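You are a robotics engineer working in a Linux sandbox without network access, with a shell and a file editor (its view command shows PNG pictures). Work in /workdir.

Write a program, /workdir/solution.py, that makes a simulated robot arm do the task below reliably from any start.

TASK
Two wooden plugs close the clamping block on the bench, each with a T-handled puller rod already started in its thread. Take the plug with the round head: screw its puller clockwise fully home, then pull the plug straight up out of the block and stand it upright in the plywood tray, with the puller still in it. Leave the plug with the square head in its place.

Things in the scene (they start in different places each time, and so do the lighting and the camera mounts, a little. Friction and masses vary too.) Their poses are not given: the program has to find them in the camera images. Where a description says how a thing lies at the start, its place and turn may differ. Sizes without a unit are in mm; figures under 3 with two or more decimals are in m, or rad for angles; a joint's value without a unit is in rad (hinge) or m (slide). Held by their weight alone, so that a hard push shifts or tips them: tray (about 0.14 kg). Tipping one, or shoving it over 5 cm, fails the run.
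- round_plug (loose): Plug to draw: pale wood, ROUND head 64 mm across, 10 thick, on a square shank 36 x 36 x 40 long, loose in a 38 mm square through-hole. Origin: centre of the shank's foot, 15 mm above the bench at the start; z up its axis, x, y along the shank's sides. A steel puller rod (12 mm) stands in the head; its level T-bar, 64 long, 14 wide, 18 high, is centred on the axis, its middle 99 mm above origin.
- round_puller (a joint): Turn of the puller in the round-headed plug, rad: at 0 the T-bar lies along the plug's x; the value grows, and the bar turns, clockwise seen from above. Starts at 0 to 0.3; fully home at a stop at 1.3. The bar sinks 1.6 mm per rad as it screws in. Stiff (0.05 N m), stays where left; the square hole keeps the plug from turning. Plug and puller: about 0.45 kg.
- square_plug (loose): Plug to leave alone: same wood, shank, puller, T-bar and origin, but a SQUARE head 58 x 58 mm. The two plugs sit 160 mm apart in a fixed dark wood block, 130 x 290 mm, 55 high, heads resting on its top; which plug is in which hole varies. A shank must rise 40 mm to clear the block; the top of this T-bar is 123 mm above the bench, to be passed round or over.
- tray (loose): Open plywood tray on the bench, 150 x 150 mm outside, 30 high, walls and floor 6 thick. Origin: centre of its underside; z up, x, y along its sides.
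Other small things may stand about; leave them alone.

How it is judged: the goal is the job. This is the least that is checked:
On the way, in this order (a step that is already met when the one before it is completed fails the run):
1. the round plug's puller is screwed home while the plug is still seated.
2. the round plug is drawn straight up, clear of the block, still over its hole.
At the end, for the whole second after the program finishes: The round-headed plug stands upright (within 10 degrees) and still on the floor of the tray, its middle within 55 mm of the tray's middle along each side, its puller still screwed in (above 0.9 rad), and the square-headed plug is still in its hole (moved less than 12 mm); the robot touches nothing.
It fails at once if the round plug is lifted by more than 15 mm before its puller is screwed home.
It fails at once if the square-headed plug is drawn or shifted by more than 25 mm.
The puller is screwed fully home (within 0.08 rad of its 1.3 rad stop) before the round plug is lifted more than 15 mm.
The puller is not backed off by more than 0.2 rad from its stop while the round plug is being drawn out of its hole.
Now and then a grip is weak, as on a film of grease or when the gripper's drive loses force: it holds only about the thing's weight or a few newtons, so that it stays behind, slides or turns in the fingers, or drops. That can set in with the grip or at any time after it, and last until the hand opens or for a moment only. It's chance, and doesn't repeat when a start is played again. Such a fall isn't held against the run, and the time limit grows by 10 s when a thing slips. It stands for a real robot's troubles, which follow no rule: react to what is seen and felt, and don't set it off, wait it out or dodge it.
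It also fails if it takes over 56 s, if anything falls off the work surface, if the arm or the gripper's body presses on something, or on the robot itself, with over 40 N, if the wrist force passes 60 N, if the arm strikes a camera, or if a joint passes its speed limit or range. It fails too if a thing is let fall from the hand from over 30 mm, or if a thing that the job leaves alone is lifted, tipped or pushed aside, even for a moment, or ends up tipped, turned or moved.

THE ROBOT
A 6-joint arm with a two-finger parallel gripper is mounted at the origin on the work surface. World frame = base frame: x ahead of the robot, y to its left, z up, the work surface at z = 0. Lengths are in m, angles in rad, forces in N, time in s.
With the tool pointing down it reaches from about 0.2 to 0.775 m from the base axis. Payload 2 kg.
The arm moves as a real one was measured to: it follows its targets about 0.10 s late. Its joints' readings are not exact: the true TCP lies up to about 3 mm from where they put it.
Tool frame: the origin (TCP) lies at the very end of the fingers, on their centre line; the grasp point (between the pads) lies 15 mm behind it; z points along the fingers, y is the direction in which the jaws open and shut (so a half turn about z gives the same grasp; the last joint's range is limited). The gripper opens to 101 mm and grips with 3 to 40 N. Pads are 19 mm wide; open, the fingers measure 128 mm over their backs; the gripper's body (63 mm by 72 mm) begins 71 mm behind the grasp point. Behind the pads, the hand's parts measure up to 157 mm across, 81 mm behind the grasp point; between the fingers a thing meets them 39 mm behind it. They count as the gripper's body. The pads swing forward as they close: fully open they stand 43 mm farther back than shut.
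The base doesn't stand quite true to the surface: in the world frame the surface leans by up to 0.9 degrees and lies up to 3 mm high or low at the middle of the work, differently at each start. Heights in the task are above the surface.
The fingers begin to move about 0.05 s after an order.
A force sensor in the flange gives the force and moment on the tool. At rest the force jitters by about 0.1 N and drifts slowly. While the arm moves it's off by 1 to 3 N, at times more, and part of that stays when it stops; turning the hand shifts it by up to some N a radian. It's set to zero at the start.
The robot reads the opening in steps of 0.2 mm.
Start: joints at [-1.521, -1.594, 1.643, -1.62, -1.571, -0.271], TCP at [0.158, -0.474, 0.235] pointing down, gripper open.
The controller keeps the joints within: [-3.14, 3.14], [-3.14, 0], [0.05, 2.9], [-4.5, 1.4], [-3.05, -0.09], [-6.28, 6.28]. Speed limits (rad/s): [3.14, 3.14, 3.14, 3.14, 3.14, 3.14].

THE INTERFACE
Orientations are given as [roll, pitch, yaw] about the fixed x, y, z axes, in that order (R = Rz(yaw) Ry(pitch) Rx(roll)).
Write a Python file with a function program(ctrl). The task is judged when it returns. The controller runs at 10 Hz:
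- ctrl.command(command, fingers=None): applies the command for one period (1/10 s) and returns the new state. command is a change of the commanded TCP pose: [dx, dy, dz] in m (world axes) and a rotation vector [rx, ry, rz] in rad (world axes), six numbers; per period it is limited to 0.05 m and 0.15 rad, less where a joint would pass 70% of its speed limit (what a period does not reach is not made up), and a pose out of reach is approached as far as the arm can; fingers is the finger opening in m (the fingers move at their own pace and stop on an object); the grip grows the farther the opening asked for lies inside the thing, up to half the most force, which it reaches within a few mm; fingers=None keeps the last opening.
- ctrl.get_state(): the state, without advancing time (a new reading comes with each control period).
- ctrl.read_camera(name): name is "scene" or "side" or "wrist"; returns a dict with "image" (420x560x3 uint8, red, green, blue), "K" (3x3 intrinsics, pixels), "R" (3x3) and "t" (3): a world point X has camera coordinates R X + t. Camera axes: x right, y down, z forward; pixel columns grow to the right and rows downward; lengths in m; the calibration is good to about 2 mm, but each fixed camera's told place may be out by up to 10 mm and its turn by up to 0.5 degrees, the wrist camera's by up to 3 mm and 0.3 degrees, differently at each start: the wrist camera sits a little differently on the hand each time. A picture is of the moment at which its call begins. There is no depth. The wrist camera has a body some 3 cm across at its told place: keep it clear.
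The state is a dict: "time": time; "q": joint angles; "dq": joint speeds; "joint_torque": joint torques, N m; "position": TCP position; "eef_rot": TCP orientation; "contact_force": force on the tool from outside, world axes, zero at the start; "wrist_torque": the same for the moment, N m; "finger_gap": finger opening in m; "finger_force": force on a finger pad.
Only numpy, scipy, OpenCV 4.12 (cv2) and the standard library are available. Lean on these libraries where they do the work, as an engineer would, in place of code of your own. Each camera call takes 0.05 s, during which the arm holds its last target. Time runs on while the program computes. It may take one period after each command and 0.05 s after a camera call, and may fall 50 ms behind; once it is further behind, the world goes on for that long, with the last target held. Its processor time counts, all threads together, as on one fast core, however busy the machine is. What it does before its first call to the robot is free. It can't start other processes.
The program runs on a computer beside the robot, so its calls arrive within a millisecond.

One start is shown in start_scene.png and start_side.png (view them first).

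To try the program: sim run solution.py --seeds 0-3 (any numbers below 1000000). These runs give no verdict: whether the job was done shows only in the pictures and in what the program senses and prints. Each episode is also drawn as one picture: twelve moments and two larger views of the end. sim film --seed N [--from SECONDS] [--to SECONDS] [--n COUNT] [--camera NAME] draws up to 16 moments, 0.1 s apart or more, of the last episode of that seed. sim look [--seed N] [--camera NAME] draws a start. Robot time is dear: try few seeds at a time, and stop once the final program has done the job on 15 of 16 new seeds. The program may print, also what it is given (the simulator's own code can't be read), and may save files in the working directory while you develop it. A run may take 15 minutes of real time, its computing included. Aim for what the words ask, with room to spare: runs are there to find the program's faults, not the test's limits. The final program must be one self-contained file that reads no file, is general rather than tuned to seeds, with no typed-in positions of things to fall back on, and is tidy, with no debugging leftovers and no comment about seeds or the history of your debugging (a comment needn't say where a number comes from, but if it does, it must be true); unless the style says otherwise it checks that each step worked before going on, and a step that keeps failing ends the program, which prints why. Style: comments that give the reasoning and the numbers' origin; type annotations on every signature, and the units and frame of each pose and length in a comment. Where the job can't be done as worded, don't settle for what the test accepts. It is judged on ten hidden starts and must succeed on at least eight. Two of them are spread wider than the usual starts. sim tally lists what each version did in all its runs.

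View /workdir/start_scene.png

View /workdir/start_side.png

```bash
cd /workdir; ls -la; sim --help; sim run --help; sim look --help; sim film --help; nproc; python3 -V
```

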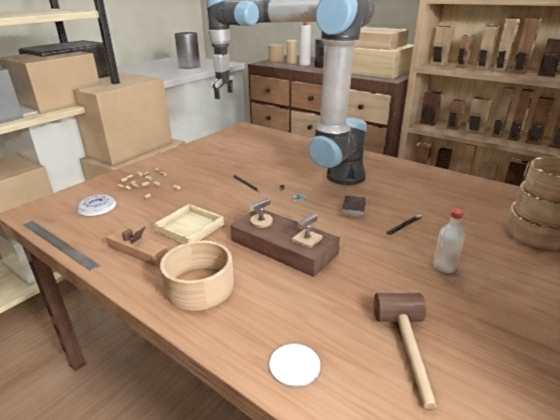

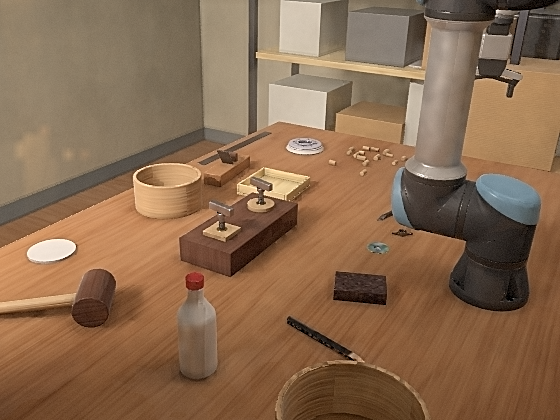

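```text
total 680
drwxr-xr-x  3 agent agent   4096 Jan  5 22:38 .
drwxr-xr-x 23 root  root    4096 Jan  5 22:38 ..
drwxr-xr-x  2 agent agent   4096 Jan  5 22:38 pics
-rw-r--r--  1 agent agent 323670 Jan  1  1970 start_scene.png
-rw-r--r--  1 agent agent 353700 Jan  1  1970 start_side.png
usage: sim [-h] {run,look,film,tally} ...

positional arguments:
  {run,look,film,tally}

options:
  -h, --help            show this help message and exit
usage: sim run [-h] [--seeds SEEDS] [--film] program

positional arguments:
  program

options:
  -h, --help     show this help message and exit
  --seeds SEEDS
  --film
usage: sim look [-h] [--seed SEED] [--camera CAMERA]

options:
  -h, --help       show this help message and exit
  --seed SEED
  --camera CAMERA
usage: sim film [-h] [--seed SEED] [--from START] [--to STOP] [--n N]
                [--camera CAMERA]

options:
  -h, --help       show this help message and exit
  --seed SEED
  --from START
  --to STOP
  --n N
  --camera CAMERA
4
Python 3.13.15
```

```bash
cd /workdir; for s in 1 2 3 4 5 6; do sim look --seed $s; done; sim look --seed 1 --camera wrist; ls pics; python3 -c "import cv2, scipy, numpy; print(cv2.__version__, scipy.__version__, numpy.__version__)"; python3 -c "import matplotlib"
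```

```text
picture: /workdir/pics/look_1.png
picture: /workdir/pics/look_2.png
picture: /workdir/pics/look_3.png
picture: /workdir/pics/look_4.png
picture: /workdir/pics/look_5.png
picture: /workdir/pics/look_6.png
picture: /workdir/pics/look_7.png
look_1.png
look_2.png
look_3.png
look_4.png
look_5.png
look_6.png
look_7.png
4.12.0 1.16.1 2.3.5
Traceback (most recent call last):
  File "<string>", line 1, in <module>
    import matplotlib
ModuleNotFoundError: No module named 'matplotlib'
```

```bash
cd /workdir; python3 -c "
import cv2,numpy as np
I=[cv2.imread(f'pics/look_{i}.png') for i in range(1,8)]
print([i.shape for i in I])
cv2.imwrite('m.png',np.vstack([np.hstack(I[0:3]),np.hstack(I[3:6])]))"
```

View /workdir/m.png

View /workdir/pics/look_7.png

```text
[(420, 560, 3), (420, 560, 3), (420, 560, 3), (420, 560, 3), (420, 560, 3), (420, 560, 3), (420, 560, 3)]
```

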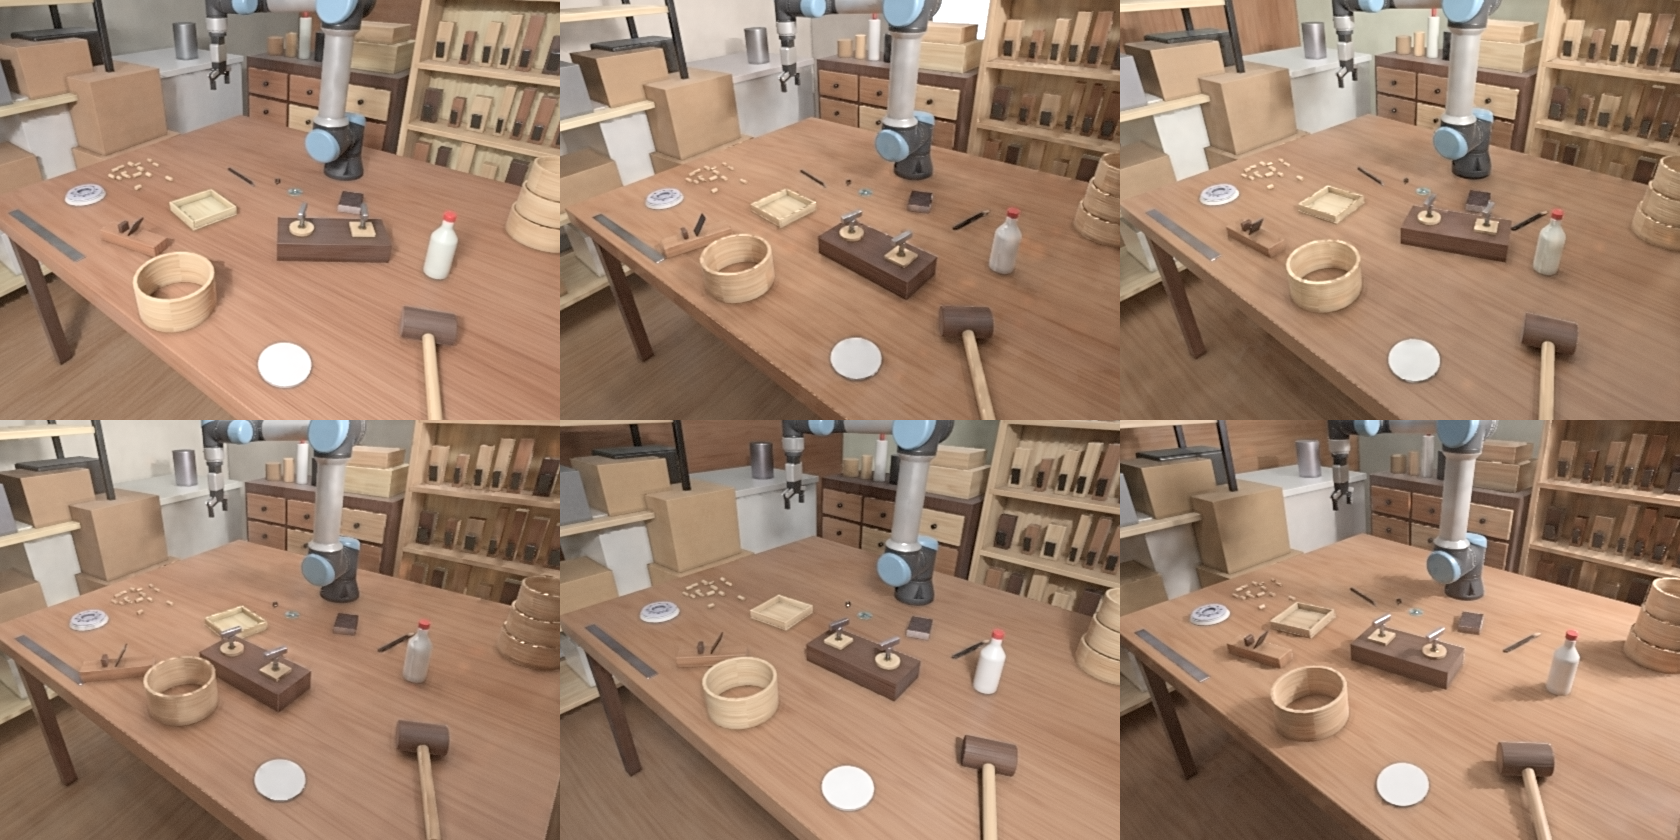

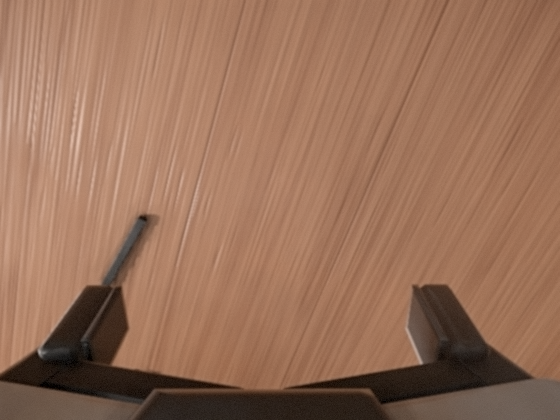

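```bash
cd /workdir; mkdir -p d; cat > probe.py <<'E'
import numpy as np, pickle
from scipy.spatial.transform import Rotation as Ro
np.set_printoptions(precision=4,suppress=True)
def program(ctrl):
    s=ctrl.get_state(); print(s)
    out={}
    for n in ['scene','side','wrist']:
        c=ctrl.read_camera(n); out[n]=c
        R=np.array(c['R']);t=np.array(c['t'])
        print(n,c['K'],R,-R.T@t)
    Rt=Ro.from_euler('xyz',s['eef_rot']).as_matrix()
    print(Rt,Rt.T@(-R.T@t-s['position']),Rt.T@R.T)
    pickle.dump(out,open('d/p0.pkl','wb'))
E
sim run probe.py --seeds 1
```

```text
seed 1: ran (1.45 s)
  peaks (forces smoothed over 0.04 s; joint_speed as a share of its limit): {'wrist_N': 0.02, 'joint_speed': 0.0}
  printed:
    {'time': 0.0, 'q': array([-1.5213, -1.5939,  1.6434, -1.6203, -1.5708, -0.2713]), 'dq': array([-0.0002,  0.0007, -0.0027, -0.0005,  0.0042,  0.0029]), 'joint_torque': array([  0.2888, -21.4326, -22.4964,  -2.3991,   0.032 ,   0.0112]), 'position': array([ 0.1577, -0.4745,  0.235 ]), 'eef_rot': array([ 3.1416, -0.    , -1.25  ]), 'contact_force': array([0., 0., 0.]), 'wrist_torque': array([0.0123, 0.0082, 0.0046]), 'finger_force': 0.0, 'finger_gap': 0.10080399999999999}
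    scene [[410.1086   0.     274.0785]
     [  0.     410.1086 213.3445]
     [  0.       0.       1.    ]] [[-0.624   0.7813  0.0154]
     [ 0.3812  0.3216 -0.8668]
     [-0.6821 -0.535  -0.4985]] [1.281  0.6749 0.6267]
    side [[573.2606   0.     272.4222]
     [  0.     573.2606 213.5263]
     [  0.       0.       1.    ]] [[-0.8691 -0.4946 -0.0074]
     [-0.2016  0.3679 -0.9077]
     [ 0.4516 -0.7874 -0.4195]] [-0.1004  1.0868  0.6198]
    wrist [[435.4507   0.     277.6403]
     [  0.     435.4507 214.3787]
     [  0.       0.       1.    ]] [[-0.9492 -0.3147  0.    ]
     [-0.2881  0.8688  0.4027]
     [-0.1268  0.3822 -0.9153]] [ 0.1837 -0.5616  0.4084]
    [[ 0.3153 -0.949  -0.    ]
     [-0.949  -0.3153 -0.    ]
     [ 0.      0.     -1.    ]] [ 0.0909  0.0027 -0.1734] [[-0.0006 -0.9153 -0.4027]
     [ 1.     -0.0006 -0.0002]
     [-0.     -0.4027  0.9153]]
1 run
```

```bash
cd /workdir; cat > bp.py <<'E'
import pickle,numpy as np
c=pickle.load(open('d/p0.pkl','rb'))['scene']
def bp(u,v,z):
    R,t,K=c['R'],c['t'],c['K'];o=-R.T@t;d=R.T@np.linalg.solve(K,[u,v,1]);return (o+d*(z-o[2])/d[2]).round(3)
for n,a in dict(p1=(303,227,.065),p2=(363,229,.065),tray=(203,205,.03),bowl=(175,275,.09),bottle=(437,272,0),mallet=(428,325,.03),plane=(135,240,.02),sand=(351,200,.03),b2=(317,245,.055),b3=(336,222,.055),b4=(255,243,.055),t4=(237,198,.03),t6=(183,195,.03),t0=(189,220,.03)).items(): print(n,bp(*a))
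E
python3 bp.py
```

```text
p1 [0.52  0.174 0.065]
p2 [0.427 0.299 0.065]
tray [ 0.563 -0.16   0.03 ]
bowl [0.879 0.102 0.09 ]
bottle [0.391 0.493 0.   ]
mallet [0.616 0.549 0.03 ]
plane [ 0.798 -0.169  0.02 ]
sand [0.245 0.166 0.03 ]
b2 [0.553 0.241 0.055]
b3 [0.427 0.219 0.055]
b4 [0.645 0.117 0.055]
t4 [ 0.464 -0.113  0.03 ]
t6 [ 0.559 -0.256  0.03 ]
t0 [ 0.649 -0.125  0.03 ]
```

```bash
cd /workdir; cat > probe.py <<'E'
import numpy as np, pickle, os, time
from scipy.spatial.transform import Rotation as Ro
np.set_printoptions(precision=4,suppress=True)
def down(yaw,tilt=0): return Ro.from_euler('xyz',[np.pi,-tilt,yaw])
def program(ctrl):
    s=ctrl.get_state(); P=[s['position'].copy(),Ro.from_euler('xyz',s['eef_rot'])]
    def move(p,R):
        d=np.array(p)-P[0]; r=(R*P[1].inv()).as_rotvec()
        n=int(max(np.linalg.norm(d)/.045,np.linalg.norm(r)/.13)*1.57)+2
        u=np.diff((1-np.cos(np.linspace(0,np.pi,n+1)))/2)
        for k in u: ctrl.command(np.r_[d*k,r*k])
        for k in range(4): s=ctrl.command(np.zeros(6)); print(s['time'],s['position']-p,s['contact_force'],s['wrist_torque'])
        print(s['q'])
        P[:]=np.array(p),R
    out=[ctrl.read_camera('scene'),ctrl.read_camera('side')]
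    move([.47,0,.5],down(0,.26)); out.append(ctrl.read_camera('wrist'))
    move([.5,-.18,.25],down(0,.26)); out.append(ctrl.read_camera('wrist'))
    move([.48,.17,.25],down(0,.26)); out.append(ctrl.read_camera('wrist'))
    pickle.dump(out,open('d/s_%d.pkl'%(abs(out[0]['t'][0])*1e6),'wb'))
E
sim run probe.py --seeds 1-6 | head -30; ls d
python3 -c "
import cv2,numpy as np,glob,pickle
D=[pickle.load(open(f,'rb')) for f in sorted(glob.glob('d/s_*'))]
for k in (0,1):
  cv2.imwrite(f'm{k}.png',np.vstack([np.hstack([c['image'] for c in d[2:]]) for d in D[3*k:3*k+3]])[...,::-1])"
```

View /workdir/m0.png

View /workdir/m1.png

```text
seed 1: ran (7.65 s)
  peaks (forces smoothed over 0.04 s; joint_speed as a share of its limit): {'wrist_N': 1.25, 'joint_speed': 0.31}
  printed:
    2.5 [-0.0002 -0.0004 -0.0002] [0.5123 5.0164 0.8052] [0.0401 0.3875 0.0918]
    2.6 [-0. -0. -0.] [0.286  4.6731 0.2914] [0.009  0.4152 0.0859]
    2.7 [ 0.  0. -0.] [0.1208 4.9397 0.7288] [0.0089 0.4157 0.092 ]
    2.8 [ 0.  0. -0.] [0.2385 4.7999 0.5625] [0.0036 0.4255 0.0875]
    [-0.3562 -1.7235  1.1428 -1.2345 -1.481  -0.3452]
    4.15 [-0.0002  0.0005  0.0005] [0.8852 4.5846 0.8238] [-0.0553  0.4053  0.0776]
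    4.25 [-0.0001  0.     -0.    ] [0.5166 4.74   0.8707] [0.002  0.4188 0.0835]
    4.35 [-0. -0. -0.] [0.1168 5.3105 1.3267] [-0.0103  0.4261  0.0975]
    4.45 [-0.  0. -0.] [0.234  4.9202 1.0064] [-0.0045  0.4145  0.0763]
    [-0.7111 -1.7063  1.7869 -1.8503 -1.4022 -0.6942]
    6.0 [-0.     -0.0007  0.    ] [-0.453   4.3522  1.1394] [0.0661 0.4245 0.0979]
    6.1 [-0. -0. -0.] [0.4922 4.7022 1.2496] [0.0257 0.4059 0.09  ]
    6.2 [-0.  0. -0.] [0.5691 4.7826 1.0764] [-0.0087  0.4212  0.0777]
    6.3 [ 0.  0. -0.] [0.6603 4.4527 0.7973] [0.012  0.4336 0.0961]
    [ 0.0897 -1.7585  1.845  -1.9163 -1.5938  0.0867]
seed 2: ran (7.65 s)
  peaks (forces smoothed over 0.04 s; joint_speed as a share of its limit): {'wrist_N': 1.25, 'joint_speed': 0.31}
  printed:
    2.5 [-0.0003 -0.0004 -0.0002] [-0.6408  1.5117 -0.3061] [0.0336 0.4192 0.0026]
    2.6 [-0. -0. -0.] [-0.5332  1.2428 -0.2631] [ 0.0088  0.4341 -0.0015]
    2.7 [ 0.  0. -0.] [-0.7861  1.187   0.0799] [-0.0049  0.4332 -0.0077]
    2.8 [ 0.  0. -0.] [-0.7012  1.6626 -0.2045] [0.0062 0.4344 0.0001]
    [-0.3562 -1.7235  1.1428 -1.2345 -1.481  -0.3452]
    4.15 [-0.0002  0.0005  0.0005] [-0.9437  1.3732  0.0993] [-0.0548  0.4377 -0.0214]
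    4.25 [-0.0001  0.     -0.    ] [-0.7555  1.7107  0.4567] [-0.0324  0.4357 -0.0211]
    4.35 [-0. -0. -0.] [-0.5726  1.7419  0.737 ] [-0.0272  0.42   -0.0076]
    4.45 [-0.  0. -0.] [-0.401   1.7578  0.926 ] [-0.022   0.4311 -0.025 ]
p0.pkl
s_250906.pkl
s_262381.pkl
s_273312.pkl
s_292759.pkl
s_294428.pkl
s_308276.pkl
```

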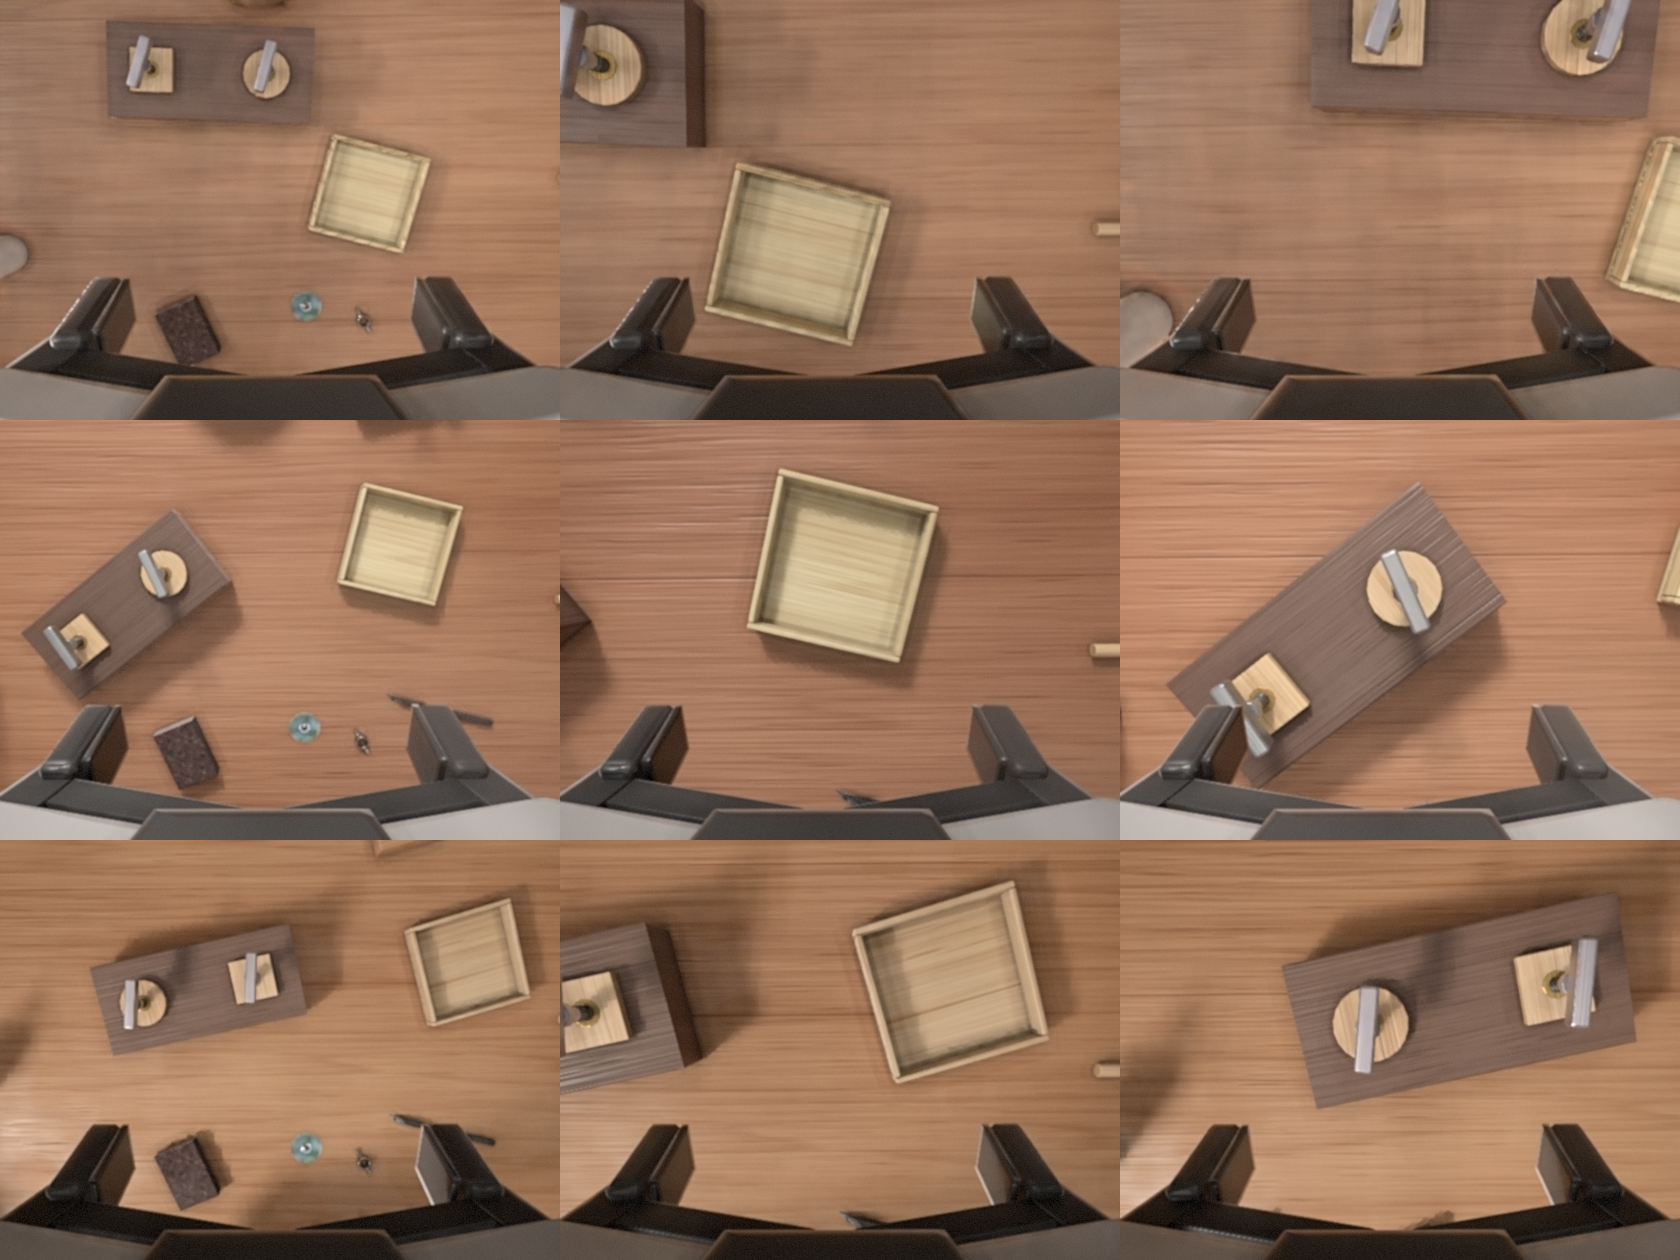

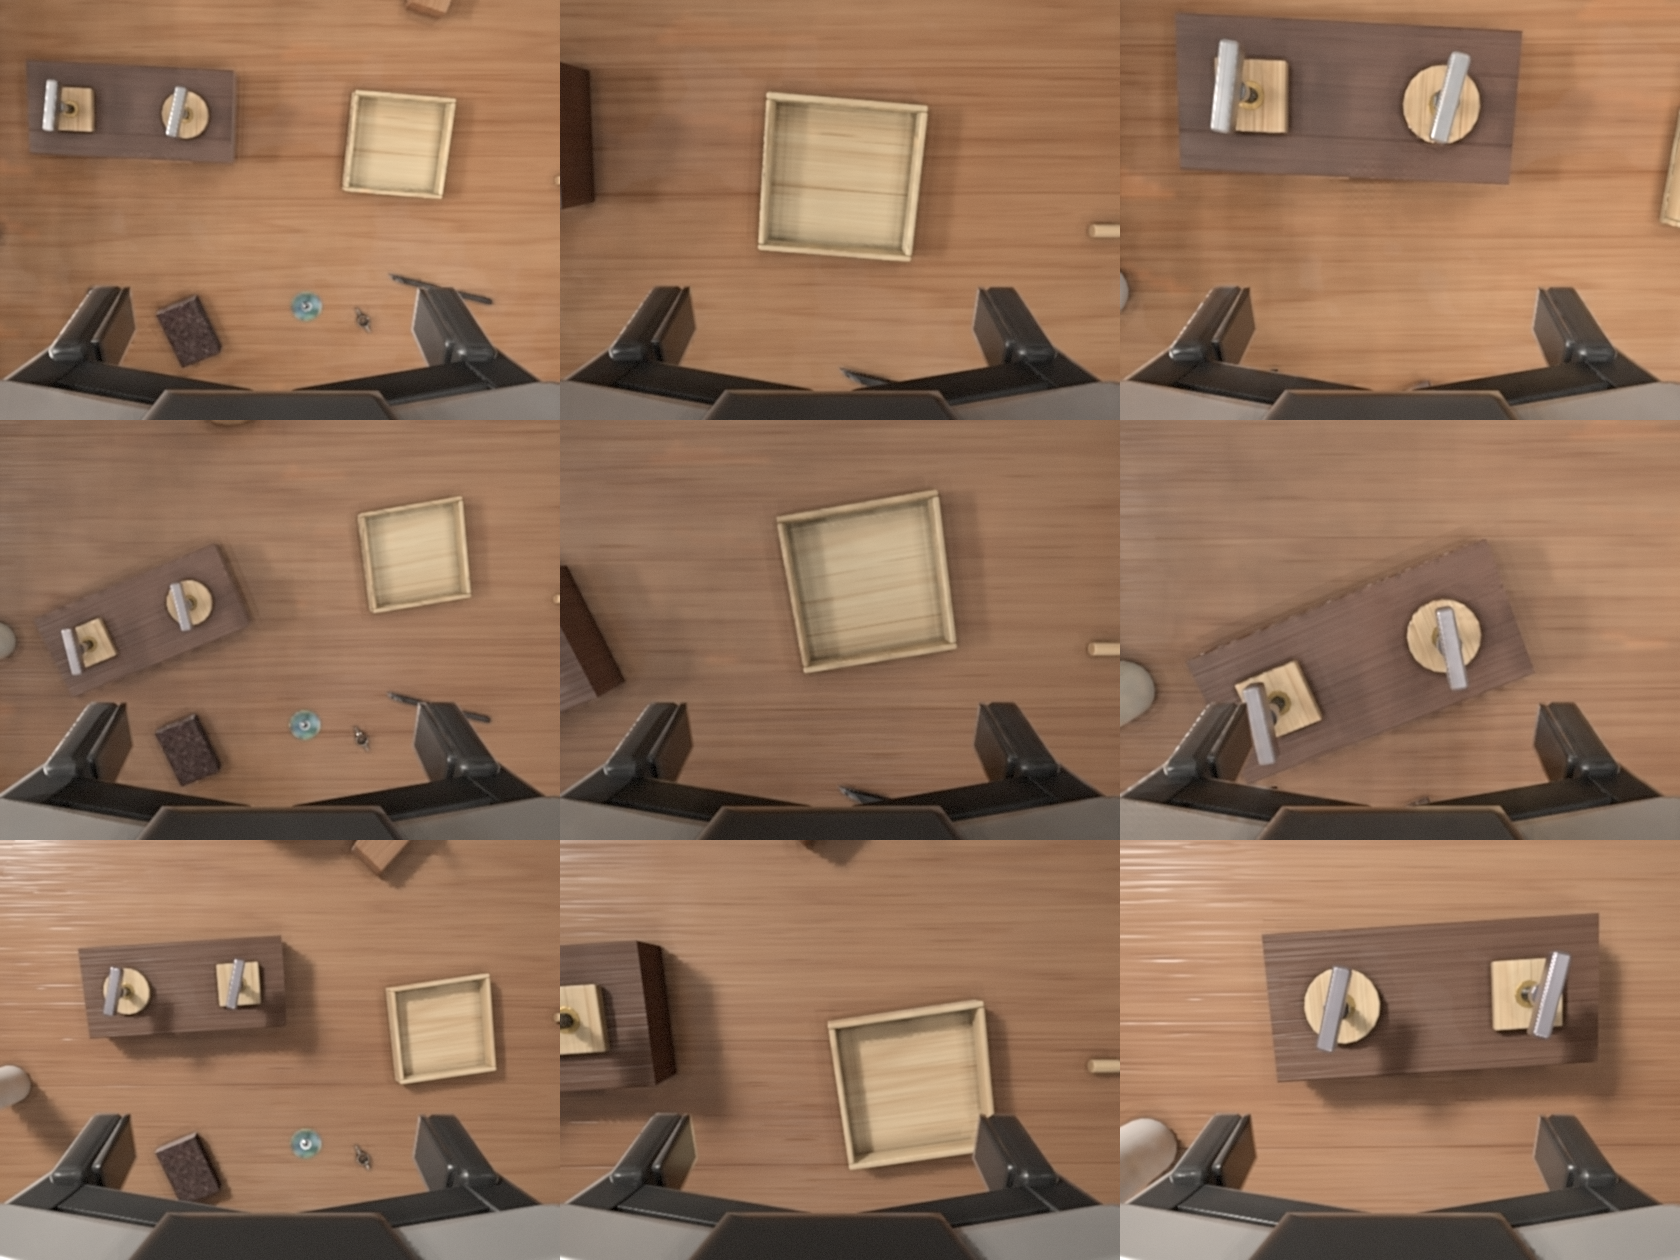

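```bash
cd /workdir; python3 -c "
import cv2,numpy as np,glob,pickle
D=[pickle.load(open(f,'rb')) for f in sorted(glob.glob('d/s_*'))]
rows=[]
for d in D:
  L=np.log(d[2]['image'].astype(np.float32)+8);r,g,b=L.transpose(2,0,1)
  rows.append(np.hstack([(g-.6*r-.4*b)*1200+128,(r-b)*280,(g-r)*500+255]))
  print(d[2]['K'][0,0])
cv2.imwrite('m.png',cv2.resize(np.vstack(rows).clip(0,255).astype(np.uint8),None,fx=.7,fy=.7,interpolation=cv2.INTER_AREA))"
```

View /workdir/m.png

```text
435.4507368001226
435.4507368001226
435.4507368001226
435.4507368001226
435.4507368001226
435.4507368001226
```

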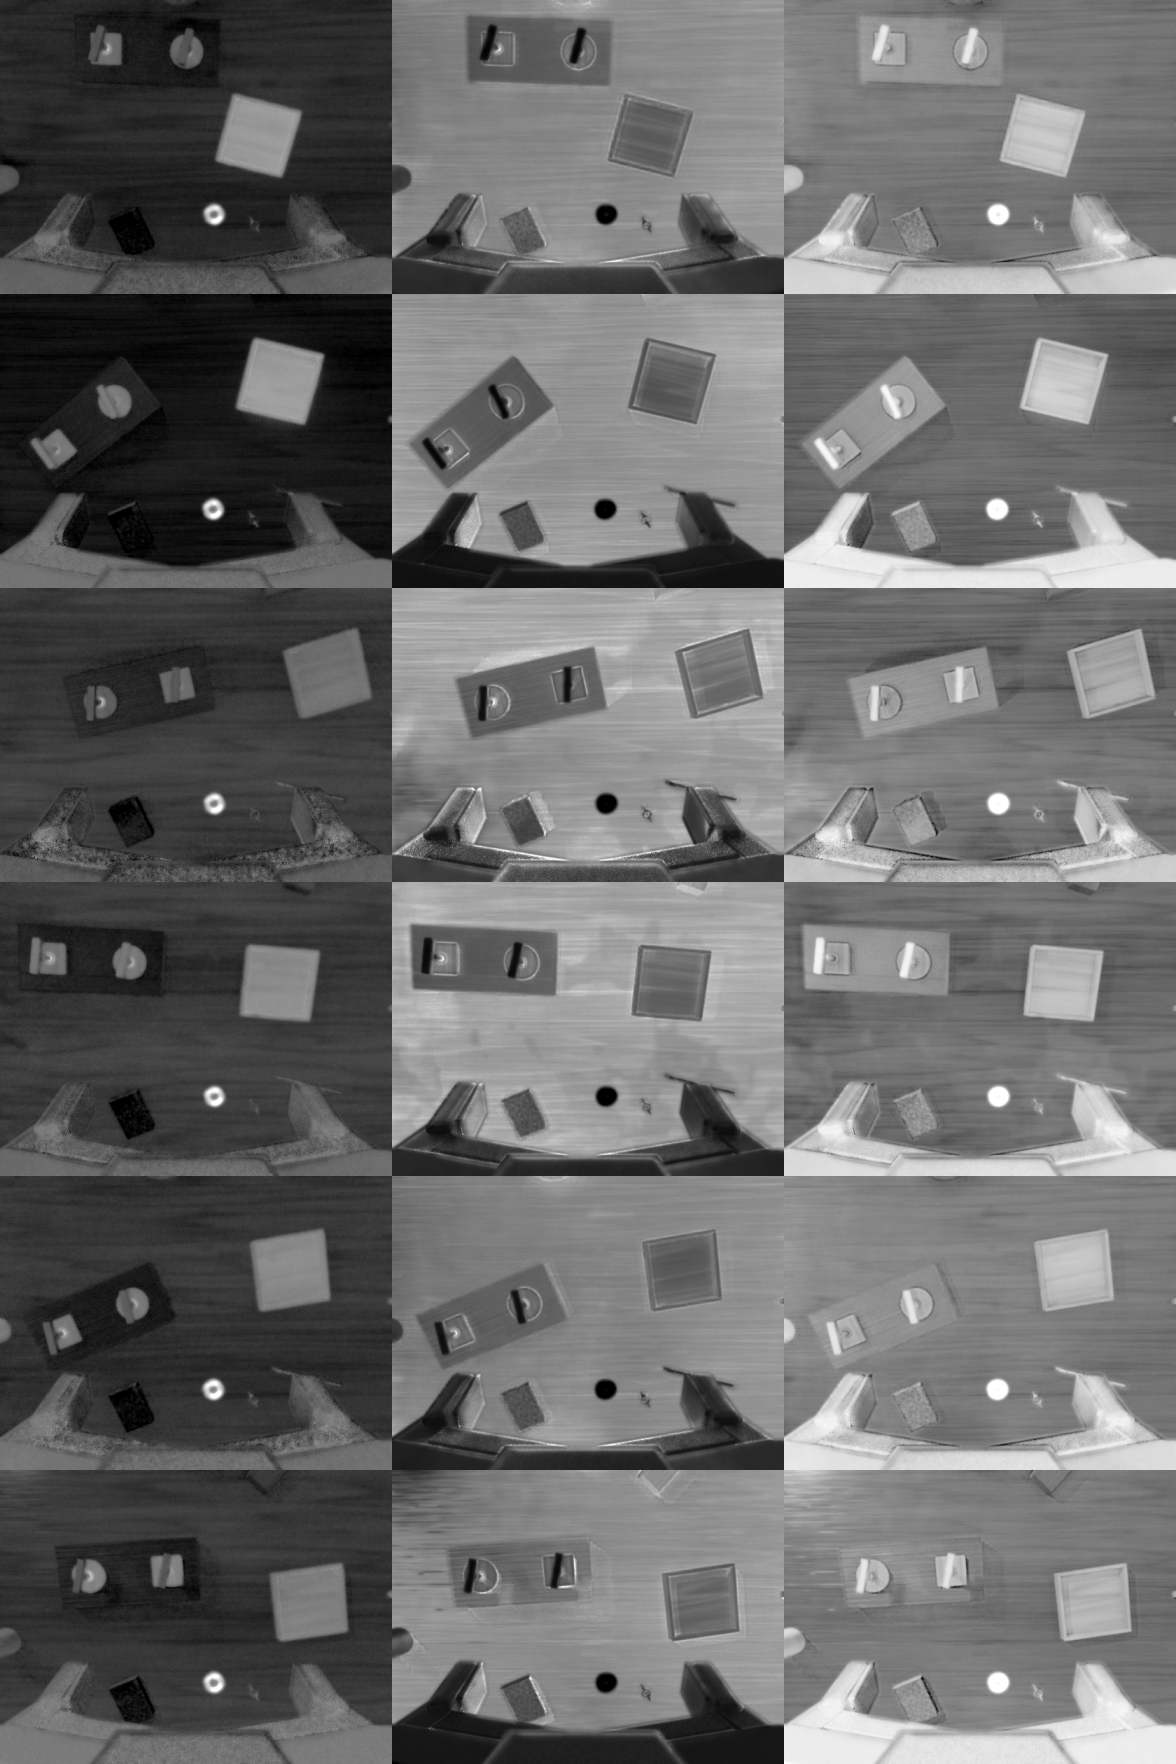

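```bash
cd /workdir; rm pics/look_*; for s in $(seq 10 39); do sim look --seed $s; done > looks.txt; python3 -c "
import cv2,numpy as np
F=[l.split()[-1] for l in open('looks.txt')]
I=[cv2.putText(cv2.imread(f)[140:340,100:480].copy(),str(10+i),(5,190),0,.6,(255,255,255),2) for i,f in enumerate(F)]
cv2.imwrite('m.png',np.vstack([np.hstack(I[i:i+5]) for i in range(0,30,5)]))"
```

View /workdir/m.png

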